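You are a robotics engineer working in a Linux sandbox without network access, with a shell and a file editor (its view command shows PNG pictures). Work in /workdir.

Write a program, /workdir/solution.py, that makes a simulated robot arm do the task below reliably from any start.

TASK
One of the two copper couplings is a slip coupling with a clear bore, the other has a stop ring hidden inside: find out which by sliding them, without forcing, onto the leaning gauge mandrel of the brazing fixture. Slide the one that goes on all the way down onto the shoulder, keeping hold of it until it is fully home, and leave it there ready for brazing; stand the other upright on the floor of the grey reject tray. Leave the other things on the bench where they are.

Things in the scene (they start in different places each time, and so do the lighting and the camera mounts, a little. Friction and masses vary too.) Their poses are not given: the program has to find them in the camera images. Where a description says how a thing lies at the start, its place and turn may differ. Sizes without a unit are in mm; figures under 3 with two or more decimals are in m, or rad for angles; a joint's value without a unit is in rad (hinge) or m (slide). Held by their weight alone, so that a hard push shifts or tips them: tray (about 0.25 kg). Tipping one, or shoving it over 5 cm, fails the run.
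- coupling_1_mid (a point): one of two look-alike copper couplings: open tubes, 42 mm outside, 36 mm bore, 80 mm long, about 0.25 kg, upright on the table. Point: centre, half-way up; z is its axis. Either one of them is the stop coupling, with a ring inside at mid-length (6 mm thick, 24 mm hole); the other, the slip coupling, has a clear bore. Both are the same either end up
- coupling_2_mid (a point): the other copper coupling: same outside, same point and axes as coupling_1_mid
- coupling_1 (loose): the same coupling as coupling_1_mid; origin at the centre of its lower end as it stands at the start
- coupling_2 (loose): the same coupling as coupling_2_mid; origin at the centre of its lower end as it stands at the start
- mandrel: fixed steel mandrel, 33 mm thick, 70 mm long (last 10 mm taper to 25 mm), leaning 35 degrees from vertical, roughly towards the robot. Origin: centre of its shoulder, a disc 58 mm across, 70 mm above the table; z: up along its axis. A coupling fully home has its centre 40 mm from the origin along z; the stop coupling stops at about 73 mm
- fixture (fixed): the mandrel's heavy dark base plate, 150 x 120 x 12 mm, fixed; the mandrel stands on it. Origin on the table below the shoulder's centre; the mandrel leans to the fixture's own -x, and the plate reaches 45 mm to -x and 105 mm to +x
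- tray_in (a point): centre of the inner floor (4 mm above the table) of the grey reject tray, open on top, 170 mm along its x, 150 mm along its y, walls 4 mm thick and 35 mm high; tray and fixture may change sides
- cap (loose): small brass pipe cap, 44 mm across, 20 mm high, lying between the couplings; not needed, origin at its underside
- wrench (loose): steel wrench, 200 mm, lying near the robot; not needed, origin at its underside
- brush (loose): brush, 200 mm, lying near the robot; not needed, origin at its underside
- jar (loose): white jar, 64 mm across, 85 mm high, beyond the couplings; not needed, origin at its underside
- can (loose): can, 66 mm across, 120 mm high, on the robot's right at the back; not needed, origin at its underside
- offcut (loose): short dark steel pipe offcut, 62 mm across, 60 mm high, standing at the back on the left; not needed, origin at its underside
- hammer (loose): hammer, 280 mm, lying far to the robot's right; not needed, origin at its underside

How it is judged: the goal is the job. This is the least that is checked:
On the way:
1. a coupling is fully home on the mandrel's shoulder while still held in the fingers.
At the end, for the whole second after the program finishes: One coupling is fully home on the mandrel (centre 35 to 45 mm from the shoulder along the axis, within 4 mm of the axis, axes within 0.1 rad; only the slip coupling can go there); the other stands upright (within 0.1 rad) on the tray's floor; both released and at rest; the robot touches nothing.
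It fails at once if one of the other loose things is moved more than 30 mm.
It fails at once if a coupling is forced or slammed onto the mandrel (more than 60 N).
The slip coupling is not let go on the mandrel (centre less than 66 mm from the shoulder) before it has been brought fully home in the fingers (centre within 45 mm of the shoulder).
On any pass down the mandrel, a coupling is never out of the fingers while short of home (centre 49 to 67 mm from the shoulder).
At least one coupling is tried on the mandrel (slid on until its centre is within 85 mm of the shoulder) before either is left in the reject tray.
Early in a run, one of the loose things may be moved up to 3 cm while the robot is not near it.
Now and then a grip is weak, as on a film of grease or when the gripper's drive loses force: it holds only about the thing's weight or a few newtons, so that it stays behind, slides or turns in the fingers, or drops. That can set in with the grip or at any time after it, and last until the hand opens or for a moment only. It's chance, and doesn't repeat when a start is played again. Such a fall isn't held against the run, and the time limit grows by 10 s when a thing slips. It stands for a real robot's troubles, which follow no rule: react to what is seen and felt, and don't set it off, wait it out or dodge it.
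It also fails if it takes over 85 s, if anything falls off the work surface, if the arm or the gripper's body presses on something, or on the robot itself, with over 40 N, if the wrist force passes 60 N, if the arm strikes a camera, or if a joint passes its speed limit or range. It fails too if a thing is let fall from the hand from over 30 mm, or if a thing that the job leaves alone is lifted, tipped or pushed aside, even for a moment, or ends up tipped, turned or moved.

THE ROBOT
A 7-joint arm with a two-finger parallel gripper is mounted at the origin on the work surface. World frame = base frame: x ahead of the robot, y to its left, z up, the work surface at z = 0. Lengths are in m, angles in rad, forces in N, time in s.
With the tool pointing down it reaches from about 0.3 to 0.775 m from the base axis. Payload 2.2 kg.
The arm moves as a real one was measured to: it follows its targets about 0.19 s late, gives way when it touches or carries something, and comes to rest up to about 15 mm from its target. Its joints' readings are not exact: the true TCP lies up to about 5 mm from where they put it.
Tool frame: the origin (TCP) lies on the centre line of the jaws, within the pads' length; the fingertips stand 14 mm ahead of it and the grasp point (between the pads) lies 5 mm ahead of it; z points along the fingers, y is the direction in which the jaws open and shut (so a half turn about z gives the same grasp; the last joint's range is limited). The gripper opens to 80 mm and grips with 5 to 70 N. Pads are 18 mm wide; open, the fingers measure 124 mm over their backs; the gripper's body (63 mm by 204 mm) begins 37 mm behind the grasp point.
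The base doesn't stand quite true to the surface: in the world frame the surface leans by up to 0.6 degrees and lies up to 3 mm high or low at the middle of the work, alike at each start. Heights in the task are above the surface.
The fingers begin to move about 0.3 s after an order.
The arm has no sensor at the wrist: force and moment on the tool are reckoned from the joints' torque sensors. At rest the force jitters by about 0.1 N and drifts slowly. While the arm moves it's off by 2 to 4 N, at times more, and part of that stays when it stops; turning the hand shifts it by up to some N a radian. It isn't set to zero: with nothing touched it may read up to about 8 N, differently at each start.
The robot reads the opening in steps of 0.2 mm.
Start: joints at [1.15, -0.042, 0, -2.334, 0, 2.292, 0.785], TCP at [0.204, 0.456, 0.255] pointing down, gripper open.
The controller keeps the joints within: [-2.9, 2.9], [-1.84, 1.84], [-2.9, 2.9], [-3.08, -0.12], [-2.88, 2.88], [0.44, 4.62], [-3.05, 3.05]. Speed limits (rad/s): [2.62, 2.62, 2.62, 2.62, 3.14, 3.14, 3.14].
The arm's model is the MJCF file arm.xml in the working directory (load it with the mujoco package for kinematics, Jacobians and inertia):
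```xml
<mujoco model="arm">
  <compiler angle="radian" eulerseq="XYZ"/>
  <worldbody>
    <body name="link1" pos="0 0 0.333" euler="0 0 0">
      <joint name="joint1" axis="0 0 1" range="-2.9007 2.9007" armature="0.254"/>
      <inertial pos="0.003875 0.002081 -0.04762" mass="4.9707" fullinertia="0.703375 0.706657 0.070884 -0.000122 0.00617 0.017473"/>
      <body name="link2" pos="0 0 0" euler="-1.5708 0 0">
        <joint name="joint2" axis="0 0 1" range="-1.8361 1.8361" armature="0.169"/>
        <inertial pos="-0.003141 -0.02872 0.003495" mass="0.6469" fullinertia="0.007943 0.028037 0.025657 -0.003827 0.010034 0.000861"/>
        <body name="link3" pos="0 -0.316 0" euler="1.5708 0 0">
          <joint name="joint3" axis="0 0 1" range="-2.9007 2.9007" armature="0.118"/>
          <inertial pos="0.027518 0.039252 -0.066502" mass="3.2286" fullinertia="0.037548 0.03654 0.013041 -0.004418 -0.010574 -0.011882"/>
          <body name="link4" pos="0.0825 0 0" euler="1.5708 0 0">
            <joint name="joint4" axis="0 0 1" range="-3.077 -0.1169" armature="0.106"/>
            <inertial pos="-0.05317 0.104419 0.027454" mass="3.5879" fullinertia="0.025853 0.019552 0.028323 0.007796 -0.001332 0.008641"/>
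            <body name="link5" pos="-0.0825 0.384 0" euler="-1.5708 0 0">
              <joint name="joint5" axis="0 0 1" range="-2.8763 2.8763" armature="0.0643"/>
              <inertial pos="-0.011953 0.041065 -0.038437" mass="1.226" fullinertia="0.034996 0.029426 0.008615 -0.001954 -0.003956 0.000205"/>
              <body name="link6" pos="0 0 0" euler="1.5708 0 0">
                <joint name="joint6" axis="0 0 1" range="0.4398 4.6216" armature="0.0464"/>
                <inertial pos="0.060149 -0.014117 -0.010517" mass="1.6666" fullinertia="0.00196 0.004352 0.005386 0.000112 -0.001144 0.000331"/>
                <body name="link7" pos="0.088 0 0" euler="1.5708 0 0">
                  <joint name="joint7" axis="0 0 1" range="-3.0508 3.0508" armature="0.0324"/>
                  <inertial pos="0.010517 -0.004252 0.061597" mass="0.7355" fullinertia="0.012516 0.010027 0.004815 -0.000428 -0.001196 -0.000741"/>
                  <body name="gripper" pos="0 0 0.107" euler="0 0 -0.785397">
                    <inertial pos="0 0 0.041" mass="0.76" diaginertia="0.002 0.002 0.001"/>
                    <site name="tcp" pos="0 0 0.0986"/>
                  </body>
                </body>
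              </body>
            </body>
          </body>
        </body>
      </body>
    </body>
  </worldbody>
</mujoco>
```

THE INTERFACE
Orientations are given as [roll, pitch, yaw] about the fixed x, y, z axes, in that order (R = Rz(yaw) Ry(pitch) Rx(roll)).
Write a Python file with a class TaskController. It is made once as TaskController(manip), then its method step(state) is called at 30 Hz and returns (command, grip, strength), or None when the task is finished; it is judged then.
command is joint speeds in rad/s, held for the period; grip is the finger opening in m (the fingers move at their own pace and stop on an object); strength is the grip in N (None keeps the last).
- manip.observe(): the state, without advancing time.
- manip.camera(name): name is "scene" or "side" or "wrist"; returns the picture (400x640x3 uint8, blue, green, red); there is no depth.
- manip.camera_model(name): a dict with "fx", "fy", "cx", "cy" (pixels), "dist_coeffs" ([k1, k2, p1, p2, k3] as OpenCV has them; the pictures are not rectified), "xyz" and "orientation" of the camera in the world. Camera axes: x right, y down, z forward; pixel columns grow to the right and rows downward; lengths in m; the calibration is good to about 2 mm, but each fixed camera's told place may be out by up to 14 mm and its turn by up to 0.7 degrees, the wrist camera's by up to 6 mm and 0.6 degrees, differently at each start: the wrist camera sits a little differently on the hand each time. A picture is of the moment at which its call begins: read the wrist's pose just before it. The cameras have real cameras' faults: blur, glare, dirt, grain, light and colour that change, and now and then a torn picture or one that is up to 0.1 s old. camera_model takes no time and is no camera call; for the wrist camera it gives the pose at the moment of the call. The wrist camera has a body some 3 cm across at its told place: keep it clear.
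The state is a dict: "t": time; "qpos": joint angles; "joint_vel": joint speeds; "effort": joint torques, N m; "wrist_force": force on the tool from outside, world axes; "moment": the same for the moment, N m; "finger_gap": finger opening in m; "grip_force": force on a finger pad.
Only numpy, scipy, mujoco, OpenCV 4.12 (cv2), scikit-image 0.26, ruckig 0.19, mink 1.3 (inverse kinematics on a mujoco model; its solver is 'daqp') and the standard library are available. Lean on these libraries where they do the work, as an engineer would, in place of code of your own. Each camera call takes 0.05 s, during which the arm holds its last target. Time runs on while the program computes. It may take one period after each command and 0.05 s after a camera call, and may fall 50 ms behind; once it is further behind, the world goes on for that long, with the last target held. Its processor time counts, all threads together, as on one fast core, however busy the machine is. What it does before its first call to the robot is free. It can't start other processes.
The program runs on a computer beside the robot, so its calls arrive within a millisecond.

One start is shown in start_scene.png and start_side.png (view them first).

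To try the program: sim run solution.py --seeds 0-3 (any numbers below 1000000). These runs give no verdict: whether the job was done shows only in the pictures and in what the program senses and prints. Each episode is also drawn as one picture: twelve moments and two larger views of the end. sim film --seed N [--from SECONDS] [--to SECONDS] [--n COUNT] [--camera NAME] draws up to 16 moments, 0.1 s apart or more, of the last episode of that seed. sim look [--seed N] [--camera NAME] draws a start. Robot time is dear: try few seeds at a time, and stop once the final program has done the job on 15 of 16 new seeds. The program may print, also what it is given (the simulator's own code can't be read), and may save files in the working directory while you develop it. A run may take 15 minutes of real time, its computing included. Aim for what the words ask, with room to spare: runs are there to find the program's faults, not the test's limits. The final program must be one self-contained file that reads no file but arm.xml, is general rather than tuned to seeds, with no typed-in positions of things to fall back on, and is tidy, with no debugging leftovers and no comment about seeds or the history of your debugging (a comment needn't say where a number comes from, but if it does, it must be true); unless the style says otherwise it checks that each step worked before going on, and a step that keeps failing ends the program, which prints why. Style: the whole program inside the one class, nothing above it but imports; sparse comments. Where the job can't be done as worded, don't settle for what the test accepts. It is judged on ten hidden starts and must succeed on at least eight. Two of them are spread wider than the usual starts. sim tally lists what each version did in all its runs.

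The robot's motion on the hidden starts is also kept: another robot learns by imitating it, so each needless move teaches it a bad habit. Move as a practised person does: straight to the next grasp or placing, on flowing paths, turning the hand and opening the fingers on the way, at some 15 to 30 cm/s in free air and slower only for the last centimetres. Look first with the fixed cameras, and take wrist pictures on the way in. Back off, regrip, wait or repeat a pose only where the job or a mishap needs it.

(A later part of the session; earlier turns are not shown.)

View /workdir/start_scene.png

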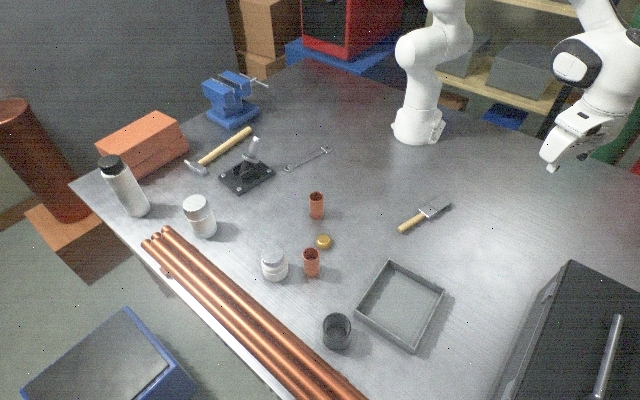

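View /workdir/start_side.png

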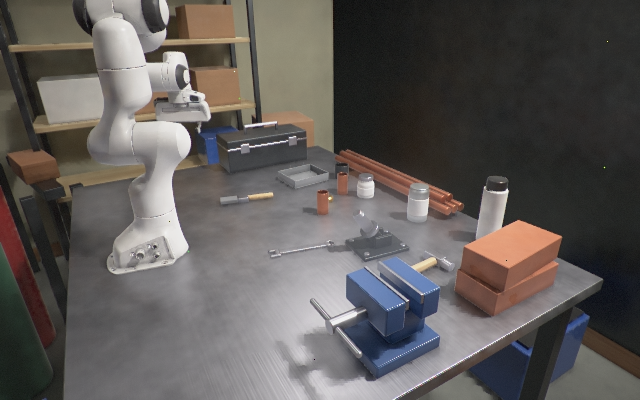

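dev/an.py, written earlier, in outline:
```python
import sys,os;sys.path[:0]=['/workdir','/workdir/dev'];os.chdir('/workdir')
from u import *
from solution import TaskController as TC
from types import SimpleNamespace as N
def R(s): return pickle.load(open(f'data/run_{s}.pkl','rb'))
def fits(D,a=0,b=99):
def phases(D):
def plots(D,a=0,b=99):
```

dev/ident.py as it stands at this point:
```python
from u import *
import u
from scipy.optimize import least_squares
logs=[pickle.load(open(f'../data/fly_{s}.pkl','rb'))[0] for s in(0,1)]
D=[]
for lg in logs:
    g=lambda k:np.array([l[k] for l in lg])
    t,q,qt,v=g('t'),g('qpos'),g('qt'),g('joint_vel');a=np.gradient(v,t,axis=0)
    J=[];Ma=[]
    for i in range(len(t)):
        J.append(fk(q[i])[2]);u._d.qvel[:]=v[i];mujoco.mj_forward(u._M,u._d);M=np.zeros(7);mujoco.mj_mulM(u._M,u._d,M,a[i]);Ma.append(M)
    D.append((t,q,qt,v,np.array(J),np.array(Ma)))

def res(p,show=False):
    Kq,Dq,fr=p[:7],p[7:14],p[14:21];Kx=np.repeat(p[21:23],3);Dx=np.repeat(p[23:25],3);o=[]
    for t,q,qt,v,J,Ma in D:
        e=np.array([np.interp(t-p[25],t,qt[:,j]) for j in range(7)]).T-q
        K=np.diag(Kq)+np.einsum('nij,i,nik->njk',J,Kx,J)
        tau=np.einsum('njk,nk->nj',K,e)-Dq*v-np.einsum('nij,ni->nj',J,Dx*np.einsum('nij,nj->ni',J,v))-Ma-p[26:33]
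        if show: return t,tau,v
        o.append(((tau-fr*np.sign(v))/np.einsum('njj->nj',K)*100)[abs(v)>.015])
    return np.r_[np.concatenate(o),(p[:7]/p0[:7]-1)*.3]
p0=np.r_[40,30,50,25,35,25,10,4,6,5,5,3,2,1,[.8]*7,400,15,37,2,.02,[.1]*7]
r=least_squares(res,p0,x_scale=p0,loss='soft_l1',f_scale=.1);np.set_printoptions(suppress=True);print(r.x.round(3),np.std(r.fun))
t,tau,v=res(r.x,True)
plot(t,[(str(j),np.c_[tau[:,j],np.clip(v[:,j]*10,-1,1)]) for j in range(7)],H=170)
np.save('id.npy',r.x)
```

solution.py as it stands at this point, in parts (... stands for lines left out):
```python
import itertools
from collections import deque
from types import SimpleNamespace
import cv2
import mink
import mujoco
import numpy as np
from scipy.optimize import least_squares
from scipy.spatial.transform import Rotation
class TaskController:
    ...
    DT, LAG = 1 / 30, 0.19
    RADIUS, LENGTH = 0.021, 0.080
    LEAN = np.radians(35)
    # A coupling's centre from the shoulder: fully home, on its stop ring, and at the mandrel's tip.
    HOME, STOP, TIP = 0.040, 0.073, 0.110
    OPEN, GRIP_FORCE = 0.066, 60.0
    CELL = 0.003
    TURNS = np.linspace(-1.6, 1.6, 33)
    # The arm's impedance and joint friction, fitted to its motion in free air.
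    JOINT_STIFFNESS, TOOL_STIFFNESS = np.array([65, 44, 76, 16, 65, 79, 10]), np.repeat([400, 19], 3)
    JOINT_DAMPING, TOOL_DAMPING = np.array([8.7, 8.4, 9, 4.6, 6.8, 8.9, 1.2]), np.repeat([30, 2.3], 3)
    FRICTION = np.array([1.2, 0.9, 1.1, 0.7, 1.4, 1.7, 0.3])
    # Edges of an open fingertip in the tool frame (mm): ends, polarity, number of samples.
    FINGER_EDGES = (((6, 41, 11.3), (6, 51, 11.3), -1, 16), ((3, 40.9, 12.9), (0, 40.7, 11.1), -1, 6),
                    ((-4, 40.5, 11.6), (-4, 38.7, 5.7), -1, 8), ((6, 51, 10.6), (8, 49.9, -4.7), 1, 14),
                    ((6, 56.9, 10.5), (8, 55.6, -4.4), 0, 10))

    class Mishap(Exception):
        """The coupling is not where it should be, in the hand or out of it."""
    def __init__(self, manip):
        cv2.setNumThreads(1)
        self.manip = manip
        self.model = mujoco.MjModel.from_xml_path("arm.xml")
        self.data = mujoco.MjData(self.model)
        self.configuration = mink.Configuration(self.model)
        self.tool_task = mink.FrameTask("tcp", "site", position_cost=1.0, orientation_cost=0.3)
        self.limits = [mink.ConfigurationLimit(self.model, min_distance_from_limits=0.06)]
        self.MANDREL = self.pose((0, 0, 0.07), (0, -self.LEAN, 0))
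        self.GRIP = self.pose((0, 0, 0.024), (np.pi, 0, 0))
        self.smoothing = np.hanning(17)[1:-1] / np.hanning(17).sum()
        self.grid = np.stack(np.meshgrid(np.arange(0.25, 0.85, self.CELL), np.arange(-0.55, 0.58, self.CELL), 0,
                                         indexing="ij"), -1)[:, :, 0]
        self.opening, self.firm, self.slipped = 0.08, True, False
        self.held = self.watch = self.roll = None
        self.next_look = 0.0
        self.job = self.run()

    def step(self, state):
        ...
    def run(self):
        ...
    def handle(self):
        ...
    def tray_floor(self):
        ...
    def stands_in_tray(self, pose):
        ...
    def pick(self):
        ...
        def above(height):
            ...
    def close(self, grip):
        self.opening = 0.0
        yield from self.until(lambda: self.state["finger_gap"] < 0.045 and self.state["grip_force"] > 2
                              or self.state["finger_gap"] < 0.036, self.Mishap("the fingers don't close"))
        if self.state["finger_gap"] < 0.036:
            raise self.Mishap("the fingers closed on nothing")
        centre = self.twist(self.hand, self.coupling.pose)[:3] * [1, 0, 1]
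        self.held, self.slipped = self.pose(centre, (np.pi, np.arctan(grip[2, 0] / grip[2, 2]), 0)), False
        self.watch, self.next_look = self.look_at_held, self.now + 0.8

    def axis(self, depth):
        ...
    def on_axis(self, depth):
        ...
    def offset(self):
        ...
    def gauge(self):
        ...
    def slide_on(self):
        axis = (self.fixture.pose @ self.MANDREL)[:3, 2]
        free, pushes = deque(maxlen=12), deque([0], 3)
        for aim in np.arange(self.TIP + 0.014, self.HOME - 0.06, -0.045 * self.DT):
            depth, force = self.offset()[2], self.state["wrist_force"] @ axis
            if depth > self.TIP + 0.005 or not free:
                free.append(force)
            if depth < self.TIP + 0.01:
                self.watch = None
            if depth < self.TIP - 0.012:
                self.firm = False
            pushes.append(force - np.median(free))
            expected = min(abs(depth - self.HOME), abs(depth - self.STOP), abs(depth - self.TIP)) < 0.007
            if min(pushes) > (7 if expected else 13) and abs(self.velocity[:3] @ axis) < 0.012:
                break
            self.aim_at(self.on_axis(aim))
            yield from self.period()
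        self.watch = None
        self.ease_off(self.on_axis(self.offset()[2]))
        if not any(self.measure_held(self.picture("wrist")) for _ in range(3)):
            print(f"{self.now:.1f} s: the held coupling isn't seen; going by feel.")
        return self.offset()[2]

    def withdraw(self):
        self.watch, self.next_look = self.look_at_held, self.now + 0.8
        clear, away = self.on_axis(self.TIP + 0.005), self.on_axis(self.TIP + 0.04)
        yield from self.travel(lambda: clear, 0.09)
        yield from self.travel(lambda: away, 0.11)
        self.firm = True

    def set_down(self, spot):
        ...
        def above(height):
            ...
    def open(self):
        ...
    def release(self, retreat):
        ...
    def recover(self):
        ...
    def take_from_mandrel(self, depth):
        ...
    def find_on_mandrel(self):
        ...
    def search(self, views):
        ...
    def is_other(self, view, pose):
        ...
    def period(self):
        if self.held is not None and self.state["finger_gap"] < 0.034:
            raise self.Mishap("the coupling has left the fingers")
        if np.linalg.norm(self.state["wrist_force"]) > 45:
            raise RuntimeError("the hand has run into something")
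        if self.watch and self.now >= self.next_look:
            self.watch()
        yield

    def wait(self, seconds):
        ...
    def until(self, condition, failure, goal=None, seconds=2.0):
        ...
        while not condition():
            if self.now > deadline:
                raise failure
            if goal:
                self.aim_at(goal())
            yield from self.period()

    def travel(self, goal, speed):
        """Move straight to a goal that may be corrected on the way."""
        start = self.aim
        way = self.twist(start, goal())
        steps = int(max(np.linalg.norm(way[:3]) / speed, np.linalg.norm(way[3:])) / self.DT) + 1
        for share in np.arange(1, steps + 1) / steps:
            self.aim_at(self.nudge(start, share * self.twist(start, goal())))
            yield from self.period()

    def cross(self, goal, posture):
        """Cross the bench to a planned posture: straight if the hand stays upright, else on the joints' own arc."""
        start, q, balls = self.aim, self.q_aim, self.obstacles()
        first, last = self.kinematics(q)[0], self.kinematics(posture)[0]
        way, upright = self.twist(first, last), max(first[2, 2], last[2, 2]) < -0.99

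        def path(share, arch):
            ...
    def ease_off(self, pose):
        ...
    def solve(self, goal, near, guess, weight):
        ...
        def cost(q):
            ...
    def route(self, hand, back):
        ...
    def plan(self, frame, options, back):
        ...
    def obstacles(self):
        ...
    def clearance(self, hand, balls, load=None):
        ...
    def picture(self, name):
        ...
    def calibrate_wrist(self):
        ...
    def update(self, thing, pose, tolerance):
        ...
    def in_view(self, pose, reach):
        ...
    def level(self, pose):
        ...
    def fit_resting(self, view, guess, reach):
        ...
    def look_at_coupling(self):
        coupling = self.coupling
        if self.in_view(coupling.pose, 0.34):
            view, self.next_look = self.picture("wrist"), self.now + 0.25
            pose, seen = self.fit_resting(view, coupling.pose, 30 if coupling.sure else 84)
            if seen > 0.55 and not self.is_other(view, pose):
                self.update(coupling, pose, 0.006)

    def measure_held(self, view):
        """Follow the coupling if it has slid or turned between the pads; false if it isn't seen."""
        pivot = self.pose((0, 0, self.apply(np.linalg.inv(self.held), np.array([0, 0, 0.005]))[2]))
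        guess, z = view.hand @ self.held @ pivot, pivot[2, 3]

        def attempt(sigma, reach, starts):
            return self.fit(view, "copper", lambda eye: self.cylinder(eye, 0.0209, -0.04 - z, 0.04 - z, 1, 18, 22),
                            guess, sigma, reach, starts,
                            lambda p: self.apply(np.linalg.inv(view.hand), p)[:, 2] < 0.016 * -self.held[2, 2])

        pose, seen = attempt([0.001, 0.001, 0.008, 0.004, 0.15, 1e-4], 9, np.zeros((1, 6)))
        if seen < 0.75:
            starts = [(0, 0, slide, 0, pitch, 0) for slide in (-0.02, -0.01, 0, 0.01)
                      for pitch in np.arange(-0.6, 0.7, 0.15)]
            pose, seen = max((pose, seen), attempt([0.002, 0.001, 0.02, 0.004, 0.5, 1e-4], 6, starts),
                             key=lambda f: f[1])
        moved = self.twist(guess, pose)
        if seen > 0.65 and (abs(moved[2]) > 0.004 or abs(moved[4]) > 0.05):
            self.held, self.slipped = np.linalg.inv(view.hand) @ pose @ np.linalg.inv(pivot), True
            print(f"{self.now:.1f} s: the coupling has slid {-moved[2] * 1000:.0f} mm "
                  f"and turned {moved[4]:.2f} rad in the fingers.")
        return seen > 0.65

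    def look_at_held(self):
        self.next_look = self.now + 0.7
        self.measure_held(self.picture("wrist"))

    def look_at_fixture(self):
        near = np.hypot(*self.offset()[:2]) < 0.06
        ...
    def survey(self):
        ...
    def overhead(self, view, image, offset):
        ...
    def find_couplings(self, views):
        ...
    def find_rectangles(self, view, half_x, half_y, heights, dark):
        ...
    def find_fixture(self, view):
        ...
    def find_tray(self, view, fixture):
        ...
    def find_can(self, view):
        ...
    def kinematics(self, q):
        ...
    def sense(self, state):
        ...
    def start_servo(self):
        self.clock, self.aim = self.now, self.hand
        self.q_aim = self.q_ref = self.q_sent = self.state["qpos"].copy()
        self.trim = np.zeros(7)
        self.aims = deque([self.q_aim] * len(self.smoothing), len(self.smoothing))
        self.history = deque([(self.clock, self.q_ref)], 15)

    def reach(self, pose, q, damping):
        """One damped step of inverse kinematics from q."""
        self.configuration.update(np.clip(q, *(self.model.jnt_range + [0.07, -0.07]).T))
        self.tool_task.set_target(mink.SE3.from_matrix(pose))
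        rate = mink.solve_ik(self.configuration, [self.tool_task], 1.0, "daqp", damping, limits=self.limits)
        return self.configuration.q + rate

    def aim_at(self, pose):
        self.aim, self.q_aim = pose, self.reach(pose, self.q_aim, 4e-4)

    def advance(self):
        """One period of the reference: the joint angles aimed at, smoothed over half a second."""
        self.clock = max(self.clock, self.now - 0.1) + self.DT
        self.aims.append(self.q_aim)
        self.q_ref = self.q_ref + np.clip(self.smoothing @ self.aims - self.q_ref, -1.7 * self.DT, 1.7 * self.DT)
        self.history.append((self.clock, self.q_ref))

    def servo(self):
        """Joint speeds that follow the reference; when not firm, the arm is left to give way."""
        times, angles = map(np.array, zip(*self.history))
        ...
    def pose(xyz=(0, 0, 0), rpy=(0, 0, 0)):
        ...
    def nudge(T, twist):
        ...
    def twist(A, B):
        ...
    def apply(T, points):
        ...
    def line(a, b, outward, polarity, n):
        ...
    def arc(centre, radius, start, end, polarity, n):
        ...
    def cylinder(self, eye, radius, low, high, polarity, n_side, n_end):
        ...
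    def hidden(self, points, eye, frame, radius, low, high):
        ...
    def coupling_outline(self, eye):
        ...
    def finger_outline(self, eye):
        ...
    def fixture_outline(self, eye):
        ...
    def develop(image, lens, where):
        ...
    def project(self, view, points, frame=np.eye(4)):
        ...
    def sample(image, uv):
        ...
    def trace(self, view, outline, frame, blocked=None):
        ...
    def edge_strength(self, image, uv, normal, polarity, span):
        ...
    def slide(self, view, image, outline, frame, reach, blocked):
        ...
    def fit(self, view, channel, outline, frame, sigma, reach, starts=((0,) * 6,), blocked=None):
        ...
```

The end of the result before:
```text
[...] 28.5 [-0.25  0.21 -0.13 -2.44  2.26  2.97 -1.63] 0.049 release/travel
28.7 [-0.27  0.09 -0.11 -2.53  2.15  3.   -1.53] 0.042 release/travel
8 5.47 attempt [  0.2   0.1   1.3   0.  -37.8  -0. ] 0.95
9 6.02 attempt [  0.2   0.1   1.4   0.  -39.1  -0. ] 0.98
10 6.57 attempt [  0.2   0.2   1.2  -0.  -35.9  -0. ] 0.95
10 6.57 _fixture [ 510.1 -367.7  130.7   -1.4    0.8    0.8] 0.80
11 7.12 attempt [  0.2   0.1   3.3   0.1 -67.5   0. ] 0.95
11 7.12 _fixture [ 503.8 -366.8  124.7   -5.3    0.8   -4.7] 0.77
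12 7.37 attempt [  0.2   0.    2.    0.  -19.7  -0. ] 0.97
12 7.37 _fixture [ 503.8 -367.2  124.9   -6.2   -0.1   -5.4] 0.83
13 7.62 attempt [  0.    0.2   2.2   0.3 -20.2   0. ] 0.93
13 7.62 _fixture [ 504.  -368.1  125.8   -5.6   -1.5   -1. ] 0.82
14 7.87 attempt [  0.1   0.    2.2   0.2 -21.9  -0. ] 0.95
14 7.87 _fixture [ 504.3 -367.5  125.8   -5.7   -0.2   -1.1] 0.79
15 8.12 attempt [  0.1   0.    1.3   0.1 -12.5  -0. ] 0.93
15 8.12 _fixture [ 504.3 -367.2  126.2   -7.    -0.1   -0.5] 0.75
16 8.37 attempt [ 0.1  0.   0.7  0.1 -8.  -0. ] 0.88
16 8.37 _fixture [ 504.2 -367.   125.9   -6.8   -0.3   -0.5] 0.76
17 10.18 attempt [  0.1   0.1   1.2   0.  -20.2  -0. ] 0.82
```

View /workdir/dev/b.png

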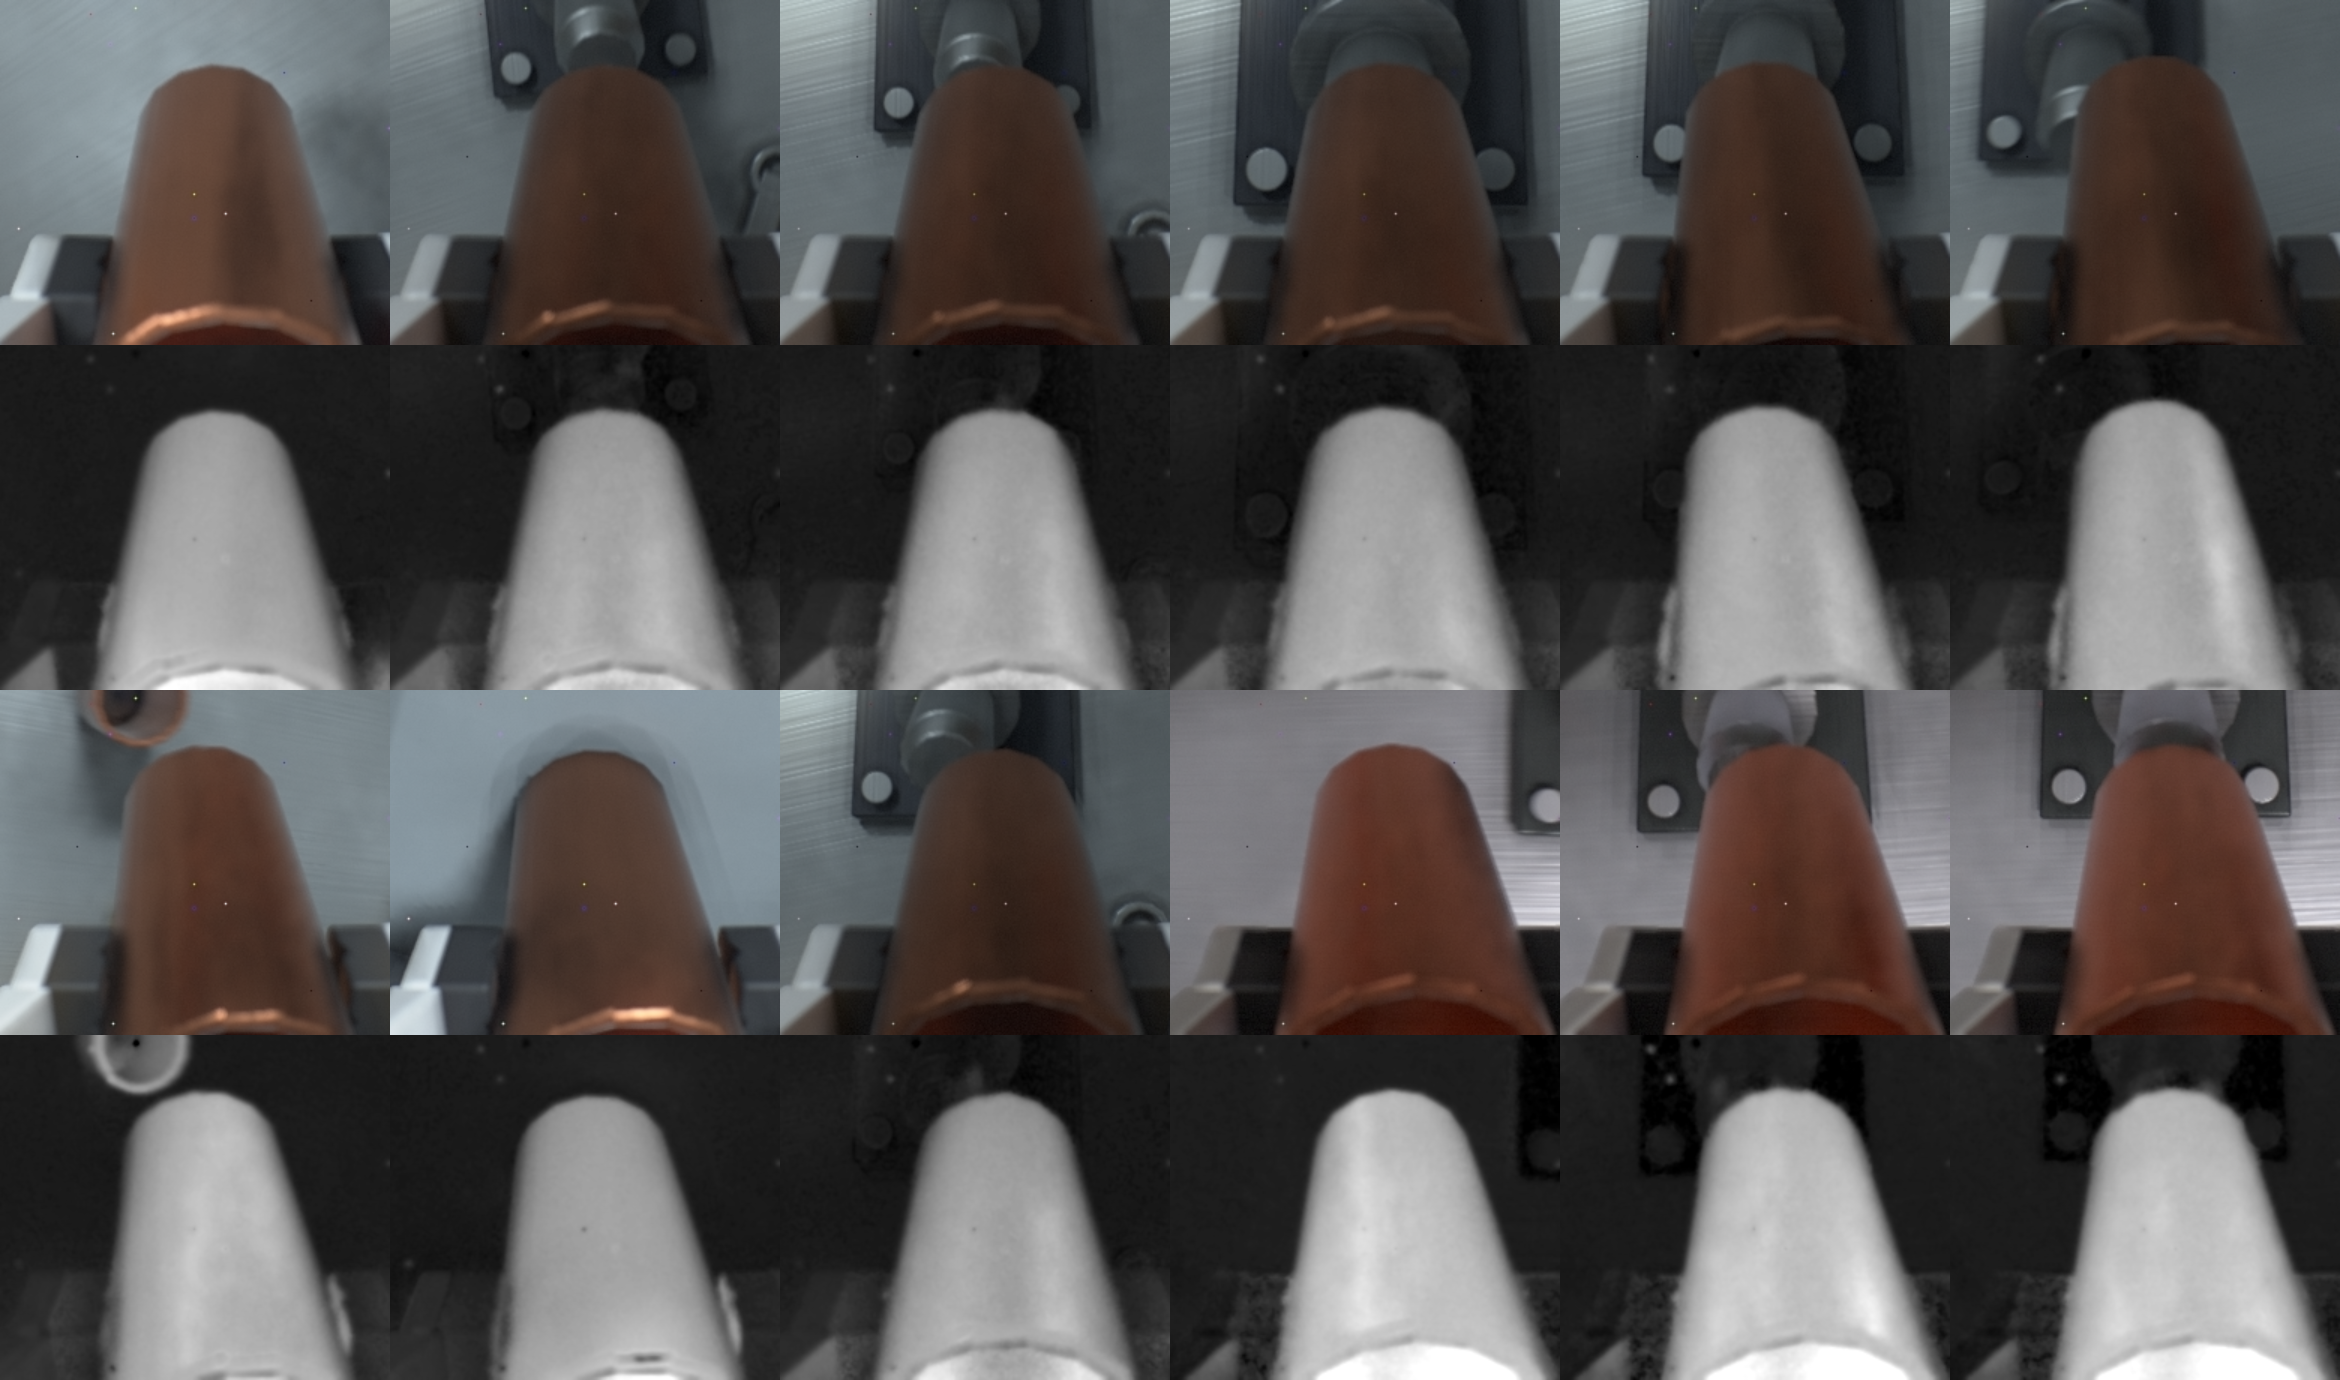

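```bash
cd /workdir/dev; python - <<'E'
t=open('ident.py').read()
t=t.replace("D=[]\n","""D=[]
for s in (0,1,7,16,19,20):
    lg=pickle.load(open(f'../data/run_{s}.pkl','rb'))['log'];q=lg[0]['qpos'].copy();o=[]
    for l in lg:
        l['qt']=q.copy();l['t0']=l['t'];q=q+l['cmd']/30
    logs.append(lg)
""")
t=t.replace("    D.append((t,q,qt,v,np.array(J),np.array(Ma)))","""    tt,qq=t,qt
    if 'now' in lg[0]:
        tt=np.c_[g('now'),g('now')+1/30-1e-4].ravel();qq=np.stack([qt,qt+g('cmd')/30],1).reshape(-1,7)
        ok=np.array([l['firm'] and 'close' not in l['ph'] and 'slide' not in l['ph'] for l in lg]);w=np.array([l['held'] is not None for l in lg])
    else: ok=t>-1;w=t<-1
    D.append((t,q,(tt,qq),v,np.array(J),np.array(Ma),ok,w))""").replace("for t,q,qt,v,J,Ma in D","for t,q,(tt,qt),v,J,Ma,ok,w in D").replace("t-p[25],t,qt","t-p[25],tt,qt").replace("-Ma-p[26:33]","-Ma*p[33]-p[26:33]-2.45*w[:,None]*J[:,2]").replace("[abs(v)>.015]","[(abs(v)>.015)&ok[:,None]]").replace("[.1]*7]","[.1]*7,1]").replace("(p[:7]/p0[:7]-1)*.3]","(p[:7]/p0[:7]-1)*.3,(p[33]-1)*1000]").replace("id.npy","id2.npy")
t=t[:t.index('t,tau,v=res')]+"""
print(np.median(abs(r.fun)),np.median(abs(res(np.r_[np.load('id.npy'),1]))));np.save('id2.npy',r.x)"""
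open('ident2.py','w').write(t)
E
python ident2.py
```

```text
[ 51.031  36.749  58.169  23.119  74.316  59.     11.385   6.943   7.519
   6.621   4.665   7.474   6.088   1.34    0.891   0.84    0.895   0.933
   1.689   1.648   0.41  371.747  22.888  28.376   2.755   0.074   0.235
  -0.941   0.374   0.72    0.191   0.024  -0.025   1.   ] 0.23505216684776156
0.12436229553238598 0.14798568985596283
```

```bash
cd /workdir; python - <<'E'
t=open('solution.py').read()
def sub(a,b,new):
    global t
    i=t.index(a);j=t.index(b,i);t=t[:i]+new+t[j:]
sub("    JOINT_STIFFNESS, TOOL","    # Edges of an","""    JOINT_STIFFNESS, TOOL_STIFFNESS = np.array([51, 37, 58, 23, 74, 59, 11]), np.repeat([370, 23], 3)
    JOINT_DAMPING, TOOL_DAMPING = np.array([6.9, 7.5, 6.6, 4.7, 7.5, 6.1, 1.3]), np.repeat([28, 2.8], 3)
    FRICTION = np.array([0.8, 0.75, 0.8, 0.85, 1.5, 1.5, 0.37])
""")
sub("    def solve","    def plan",'''    def solve(self, goal, guess):
        """A posture for the goal, free to turn about the tool's axis, near the present one and clear of the limits."""
        low, high = self.model.jnt_range.T

        def cost(q):
            crowded = np.maximum(q - high + 0.2, 0) + np.maximum(low + 0.2 - q, 0)
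            return np.r_[self.twist(goal, self.kinematics(q)[0]) * [100, 100, 100, 40, 40, 2],
                         0.3 * (q - self.q_aim), q * [0, 0, 1.2, 0, 0.1, 0, 0], 5 * crowded[:6], max(q[5] - 3, 0)]

        return least_squares(cost, guess, method="lm", xtol=3e-3, ftol=3e-3)

    def route(self, hand, back):
        """Postures at the standoff and at the goal with a quiet way between them; None if out of reach."""
        routes = []
        for bend in (0, -1.6, 1.6) if hand[2, 2] > -0.99 else (0,):
            guess = [np.arctan2(hand[1, 3], hand[0, 3]), 0.2, 0, -2.3, bend, 2.6, 0.8 - bend]
            first = self.solve(self.pose(back) @ hand, guess)
            way = [first.x]
            goal = hand @ self.pose(rpy=(0, 0, self.twist(hand, self.kinematics(first.x)[0])[5]))
            for share in (0.8, 0.6, 0.4, 0.2, 0, 0):
                way.append(self.reach(self.pose(share * np.array(back)) @ goal, way[-1], 1e-4))
            if np.linalg.norm(np.r_[first.fun[:3], 100 * self.twist(goal, self.kinematics(way[-1])[0])[:3]]) < 0.6:
                swing = np.abs(np.diff(way, axis=0)).sum(0) @ [2, 0, 2, 0, 1, 1, 0]
                routes.append((first.cost + swing, np.array([way[0], way[-1]])))
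        return min(routes, key=lambda route: route[0])[1] if routes else None

''')
sub("    def travel","    def cross",'''    def travel(self, goal, speed):
        """Move straight to a goal that may be corrected on the way."""
        start, share = self.aim, 0
        way = self.twist(start, goal())
        stride = self.DT / max(np.linalg.norm(way[:3]) / speed, np.linalg.norm(way[3:]), self.DT)
        while share < 1:
            share = min(share + stride * self.pace, 1)
            self.aim_at(self.nudge(start, share * self.twist(start, goal())))
            yield from self.period()

''')
sub("    def aim_at","    def advance",'''    def aim_at(self, pose):
        """Aim at a pose, and slacken the pace where the joints must hurry to follow."""
        q = self.reach(pose, self.q_aim, 4e-4)
        hurry = np.abs((q - self.q_aim) / self.DT / [0.7, 0.9, 0.7, 1.2, 1.2, 1.2, 1.5]).max()
        self.pace = np.clip(self.pace * (0.85 if hurry > 1 else 1.1), 0.25, 1)
        self.aim, self.q_aim = pose, q

''')
t=t.replace("self.trim = np.zeros(7)","self.trim, self.pace = np.zeros(7), 1.0")
t=t.replace('''        for aim in np.arange(self.TIP + 0.014, self.HOME - 0.06, -0.045 * self.DT):
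''','''        aim = self.TIP + 0.014
        while aim > self.HOME - 0.06:
''').replace('''            self.aim_at(self.on_axis(aim))
''','''            aim -= 0.04 * self.pace * self.DT
            self.aim_at(self.on_axis(aim))
''')
t=t.replace('''        if np.linalg.norm(self.state["wrist_force"]) > 45:
''','''        self.forces.append(np.linalg.norm(self.state["wrist_force"]))
        if min(self.forces) > 45:
''').replace("        self.next_look = 0.0\n","        self.next_look, self.forces = 0.0, deque([0], 3)\n")
t=t.replace("(0, 0, 0.024), (np.pi","(0, 0, 0.026), (np.pi")
sub("    def measure_held","    def look_at_held",'''    def fit_held(self, view, sigma, reach, starts=((0,) * 6,)):
        """The held coupling in the hand's frame, as it slides and turns about the pads, and the share seen."""
        z = self.apply(np.linalg.inv(self.held), np.array([0, 0, 0.005]))[2]

        def outline(eye):
            facing = np.arctan2(eye[1], eye[0])
            return np.vstack([self.cylinder(eye, 0.0209, -0.04 - z, 0.04 - z, 1, 14, 20)[:48],
                              self.arc([0, 0, 0.04 - z], 0.0178, facing - 0.7, facing + 0.7, 1, 14)])

        def behind_fingers(points):
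            x, y, ahead = self.apply(np.linalg.inv(view.hand), points).T
            return (np.abs(y) > 0.016) & (ahead < 0.016 + 1.1 * np.maximum(0.006 - x, 0))

        pose, seen = self.fit(view, "copper", outline, view.hand @ self.held @ self.pose((0, 0, z)), sigma, reach,
                              starts, behind_fingers)
        return np.linalg.inv(view.hand) @ pose @ self.pose((0, 0, -z)), seen

    def measure_held(self, view):
        """Follow the coupling if it has slid or turned between the pads; false if it isn't seen."""
        held, seen = self.fit_held(view, [0.0005, 0.001, 0.008, 0.03, 0.1, 1e-4], 9)
        if seen < 0.7:
            starts = [(0, 0, slide, 0, pitch, 0) for slide in (-0.02, -0.01, 0, 0.01)
                      for pitch in np.arange(-0.6, 0.7, 0.15)]
            held, seen = max((held, seen), self.fit_held(view, [0.002, 0.001, 0.02, 0.03, 0.5, 1e-4], 6, starts),
                             key=lambda f: f[1])
        if seen < 0.6:
            return False
        moved = self.twist(self.held, held)
        end = [self.project(view, np.array([self.RADIUS, 0, -0.04]), view.hand @ h) for h in (self.held, held)]
        if np.linalg.norm(end[1] - end[0]) > 5 or abs(moved[2]) > 0.007 or abs(moved[4]) > 0.09:
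            self.held, self.slipped = held, True
            print(f"{self.now:.1f} s: the coupling has slid {-moved[2] * 1000:.0f} mm "
                  f"and turned {np.linalg.norm(moved[3:]):.2f} rad in the fingers.")
        return True

''')
t=t.replace('''        self.watch, self.next_look = self.look_at_held, self.now + 0.8

    def axis''','''        held, seen = self.fit_held(self.picture("wrist"), [0.002, 0.001, 0.002, 0.01, 0.004, 1e-4], 9)
        if seen > 0.6:
            self.held = held
        self.watch, self.next_look = self.look_at_held, self.now + 0.8

    def axis''')
open('solution.py','w').write(t)
E
cd dev; cat > mc.py <<'E'
from an import *
import time
class K(TC):
    def run(s):
        s.start_servo();r=s.r;side=r.choice([-1,1])
        while True:
            x,y=r.uniform(.41,.7),side*r.uniform(.11,.38)
            if np.hypot(x,y)>.475: break
        yaw=r.uniform(-.42,.42);s.fx=np.array([x,y,yaw]);p=s.pose((x,y,0),(0,0,yaw));s.fixture=N(pose=p,origin=p);s.tray=s.pose((r.uniform(.46,.68),-side*r.uniform(.2,.38),0));s.can=[];s.other=N(pose=s.pose((.7,.1,.04)))
        op=[(0.3*abs(t),s.pose(rpy=(0,0,t))@s.GRIP) for t in s.TURNS];s.tag=0
        C=s.pose((r.uniform(.4,.7),-side*r.uniform(-.05,.13),.04));g,po=s.plan(C,op,[0,0,.11]);up=lambda T,d:(lambda:T@s.pose((0,0,d))@g)
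        yield from s.cross(up(C,.11),po)
        M=p@s.MANDREL;t=time.process_time();g,po=s.plan(M@s.pose((0,0,.04)),op,M[:3,2]*.11);s.tp=time.process_time()-t
        M=s.nudge(p,r.normal(size=6)*[.008,.008,.002,.005,.005,.015])@s.MANDREL
        s.tag=1;yield from s.cross(up(M,.15),po);yield from s.wait(.2);s.tag=2;yield from s.travel(up(M,.04),.04);s.qe=s.q_aim;s.tag=3;yield from s.travel(up(M,.15),.1);yield from s.wait(.5)
out=[];np.set_printoptions(precision=2)
for i in range(150):
    k=K(None);k.r=np.random.default_rng(i);k.sense(dict(t=0,qpos=np.array([1.15,-.042,0,-2.334,0,2.292,.785]),joint_vel=np.zeros(7),wrist_force=np.zeros(3)));Q=[];G=[];E=[]
    try:
        for _ in k.job: k.advance();Q.append(k.q_ref);G.append(k.tag);E.append(np.linalg.norm(k.twist(k.aim,k.kinematics(k.q_aim)[0])*[1,1,1,.1,.1,.1]))
    except RuntimeError as e: print(i,k.fx,e);continue
    V=abs(np.diff(Q,axis=0))*30;G=np.array(G)[1:];out.append((V[G==2][:,[0,2]].sum(0).max()/30,V[G==2][:,4].sum()/30,V[G>=1].max(),np.array(E[1:])[G==2][10:].max()*1e3,(G==1).sum()/30,k.tp,k.fx,k.qe))
for key in(0,1,3):
    for o in sorted(out,key=lambda o:-o[key])[:6]: print(np.array(o[:6]),*o[6:])
    print()
print(np.percentile([o[:6] for o in out],[50,90,100],axis=0))
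E
OMP_NUM_THREADS=1 python mc.py
cat > h3.py <<'E'
from an import *
for s in sys.argv[1:]:
    D=R(s);lg=D['log'];prev=None;ep=[]
    for i in range(1,len(lg)):
        if lg[i-1]['held'] is None and lg[i]['held'] is not None: ep.append([lg[i]['t'],99,lg[i]['held']])
        if lg[i-1]['held'] is not None and lg[i]['held'] is None: ep[-1][1]=lg[i]['t']+.1
    for a,b,h in ep:
        c.held=h;c.now=0;first=True;o=[]
        for t,n,im,lens,pose,hand in D['pics']:
            if not a-.1<t<b: continue
            v=c.develop(im,lens,pose);v.hand=hand
            if first: hh,q=c.fit_held(v,[0.002, 0.001, 0.002, 0.01, 0.004, 1e-4],9);print(s,'ref',c.twist(c.held,hh)*1e3,round(q,2));c.held=hh;first=False;continue
            hh,q=c.fit_held(v,[0.0005, 0.001, 0.008, 0.03, 0.1, 1e-4],9);m=c.twist(c.held,hh)*1e3;e=[c.project(v,np.array([.021,0,-.04]),hand@x) for x in(c.held,hh)]
            o.append('%.0f/%.0f/%.0fpx/%.1f'%(m[2],m[4],np.linalg.norm(e[1]-e[0]),q))
        print('   ',*o)
E
python h3.py 0 1 7 16 19 20
```

```text
[0.82 1.35 1.19 0.66 1.8  0.03] [ 0.44 -0.19 -0.36] [-1.13  0.28  0.73 -2.89  0.2   3.72  0.46]
[0.69 1.17 1.2  0.37 1.57 0.03] [0.48 0.16 0.3 ] [ 0.96  0.31 -0.66 -2.84 -0.26  3.73  1.12]
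[0.6  1.06 1.17 0.33 2.4  0.02] [0.47 0.19 0.34] [ 0.88  0.3  -0.55 -2.78 -0.26  3.67  1.09]
[0.51 0.27 0.99 0.39 1.13 0.03] [0.63 0.14 0.27] [ 0.16  0.46 -0.05 -2.35 -0.37  3.43  1.04]
[0.45 1.17 1.19 0.53 2.5  0.02] [0.47 0.13 0.13] [ 0.68  0.24 -0.33 -2.85  0.1   3.66  0.92]
[0.44 1.09 1.18 0.45 1.63 0.02] [0.48 0.13 0.18] [ 0.67  0.27 -0.36 -2.78 -0.01  3.64  0.96]

[0.82 1.35 1.19 0.66 1.8  0.03] [ 0.44 -0.19 -0.36] [-1.13  0.28  0.73 -2.89  0.2   3.72  0.46]
[0.69 1.17 1.2  0.37 1.57 0.03] [0.48 0.16 0.3 ] [ 0.96  0.31 -0.66 -2.84 -0.26  3.73  1.12]
[0.45 1.17 1.19 0.53 2.5  0.02] [0.47 0.13 0.13] [ 0.68  0.24 -0.33 -2.85  0.1   3.66  0.92]
[0.44 1.09 1.18 0.45 1.63 0.02] [0.48 0.13 0.18] [ 0.67  0.27 -0.36 -2.78 -0.01  3.64  0.96]
[0.6  1.06 1.17 0.33 2.4  0.02] [0.47 0.19 0.34] [ 0.88  0.3  -0.55 -2.78 -0.26  3.67  1.09]
[0.22 0.85 1.24 0.23 1.73 0.02] [ 0.5  -0.14 -0.15] [-0.26  0.23  0.02 -2.37  2.62  3.06 -1.92]

[0.82 1.35 1.19 0.66 1.8  0.03] [ 0.44 -0.19 -0.36] [-1.13  0.28  0.73 -2.89  0.2   3.72  0.46]
[0.45 1.17 1.19 0.53 2.5  0.02] [0.47 0.13 0.13] [ 0.68  0.24 -0.33 -2.85  0.1   3.66  0.92]
[0.44 1.09 1.18 0.45 1.63 0.02] [0.48 0.13 0.18] [ 0.67  0.27 -0.36 -2.78 -0.01  3.64  0.96]
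[0.51 0.27 0.99 0.39 1.13 0.03] [0.63 0.14 0.27] [ 0.16  0.46 -0.05 -2.35 -0.37  3.43  1.04]
[0.69 1.17 1.2  0.37 1.57 0.03] [0.48 0.16 0.3 ] [ 0.96  0.31 -0.66 -2.84 -0.26  3.73  1.12]
[0.6  1.06 1.17 0.33 2.4  0.02] [0.47 0.19 0.34] [ 0.88  0.3  -0.55 -2.78 -0.26  3.67  1.09]

[[0.08 0.31 1.07 0.03 1.73 0.02]
 [0.17 0.65 1.21 0.18 2.17 0.02]
 [0.82 1.35 1.24 0.66 2.83 0.03]]
0 ref [ 0.2  0.   0.1 -0.4 -0.1  0. ] 0.9
    0/-3/0px/1.0 0/-11/1px/0.9 1/-6/0px/1.0 0/-7/0px/0.9 0/-5/0px/0.9 1/-3/0px/0.9 1/-2/1px/0.9 -0/-2/1px/0.9 -0/-3/1px/0.8 -0/-4/1px/0.9 3/-9/2px/1.0 2/-1/2px/1.0 2/-6/1px/1.0 3/-25/1px/1.0 -0/4/0px/0.8 -0/-5/1px/0.8 1/-9/1px/1.0 1/0/1px/0.9 0/-1/1px/1.0 0/-2/1px/0.9 0/-2/0px/1.0 0/-5/1px/0.9 0/-1/0px/1.0 -1/9/0px/0.8
0 ref [ 0.4  0.   0.9 -1.8 -0.8  0. ] 0.93
    -2/11/1px/0.8 -2/5/2px/0.8 -2/12/0px/0.8 -1/7/0px/1.0 -0/3/1px/0.8 0/-1/1px/1.0 0/2/1px/1.0 -4/23/1px/0.7 -1/6/1px/0.9 -1/5/1px/0.8 -1/6/1px/0.8 -1/16/1px/0.8
1 ref [ 0.6  0.   1.3 -1.6 -1.1  0. ] 1.0
    0/-3/0px/1.0 -0/-8/1px/1.0 0/0/0px/1.0 0/-1/0px/0.9 -0/-0/0px/0.9 -0/-6/1px/0.9 -0/7/1px/0.9 -0/7/1px/1.0 -0/6/1px/1.0 -1/-1/1px/1.0 1/104/12px/1.0 1/115/14px/1.0 1/115/14px/0.9 -0/103/11px/0.7
1 ref [ 0.4  0.1  1.  -2.7 -0.9  0. ] 0.98
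    -0/-2/0px/1.0 -0/-6/1px/1.0 0/1/0px/0.9 -0/0/0px/0.8 -0/1/0px/0.9 -0/0/0px/1.0 -0/3/0px/1.0 -0/0/0px/1.0 0/2/0px/1.0 -0/1/0px/1.0
7 ref [ 0.7 -0.   1.  -2.3 -0.7  0. ] 1.0
    -0/-2/0px/1.0 -0/-4/1px/1.0 -1/-14/2px/1.0 -0/-12/2px/0.9 -0/-11/2px/0.8 -0/-7/2px/1.0 -0/-6/2px/1.0 0/-25/3px/0.9
7 ref [ 1.4  1.3 -0.8  6.8 -0.2 -0. ] 0.5
    -4/-12/6px/0.7 2/-69/7px/1.0 -1/-29/6px/0.6 -1/-31/6px/0.7 -2/-24/6px/0.7 1/-39/5px/0.7 2/-25/4px/0.8
7 ref [ 0.6 -0.1  0.2 -5.7 -0.7  0. ] 0.98
    -0/-1/0px/1.0 0/-2/0px/1.0 0/2/0px/0.9 -0/-9/1px/0.9 -0/-14/2px/1.0 -0/-12/2px/1.0 -0/-9/1px/0.8 2/-17/0px/0.7
16 ref [-0.2 -0.2 -0.1 -3.2  0.   0. ] 0.97
    -0/1/1px/1.0 -0/-5/1px/0.9 -1/7/0px/1.0 -1/-8/2px/1.0 0/-9/1px/1.0 -1/0/1px/1.0 -1/2/1px/1.0 -1/5/1px/1.0 -0/0/1px/0.9 -1/7/1px/0.9 3/-32/2px/0.9 -1/12/1px/0.9 -0/-0/0px/1.0 -0/4/0px/0.9 -0/9/1px/1.0
16 ref [ 0.3 -0.2 -0.  -2.  -0.1  0. ] 1.0
    -0/5/1px/1.0 -1/6/0px/1.0 -1/3/0px/1.0 -1/-0/1px/0.9 -0/-1/1px/0.9 -2/13/1px/0.9 -1/3/1px/0.9 -0/6/0px/1.0
19 ref [ 1.2 -0.   0.8 -1.2 -1.2  0. ] 0.92
    -0/-6/1px/0.8 -0/-2/1px/1.0 -0/-3/1px/0.9 -0/-13/2px/0.9 -0/-12/2px/1.0 -0/-13/2px/1.0 -1/-13/2px/1.0 -0/-12/2px/0.9 -0/12/2px/0.9 -0/-8/1px/1.0 -0/-5/1px/0.9 -0/-4/1px/0.9 -0/-8/2px/0.9 -0/-8/1px/0.8 -0/-1/1px/0.9
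19 ref [ 0.3 -0.3  1.8 -3.7 -1.5  0. ] 0.91
    -0/-7/1px/1.0 0/0/1px/1.0 -0/-9/1px/0.9 -0/-9/1px/0.9 -0/-8/1px/0.9 -0/-9/1px/1.0 1/-11/0px/0.7
20 ref [ 1.6  0.   0.8  1.4 -0.4  0. ] 1.0
    -0/-2/1px/1.0 -0/-3/1px/1.0 -0/-2/1px/1.0 -0/-13/2px/0.9 -1/-13/2px/0.9 -0/-7/2px/0.8 -0/-10/2px/0.9 -0/-12/2px/0.9 -0/-12/2px/1.0 2/-45/3px/0.7
20 ref [ 0.3 -0.2 -0.2 -4.   0.3 -0. ] 1.0
    0/1/0px/1.0 0/1/1px/1.0 0/-0/0px/0.9 0/4/1px/1.0
```

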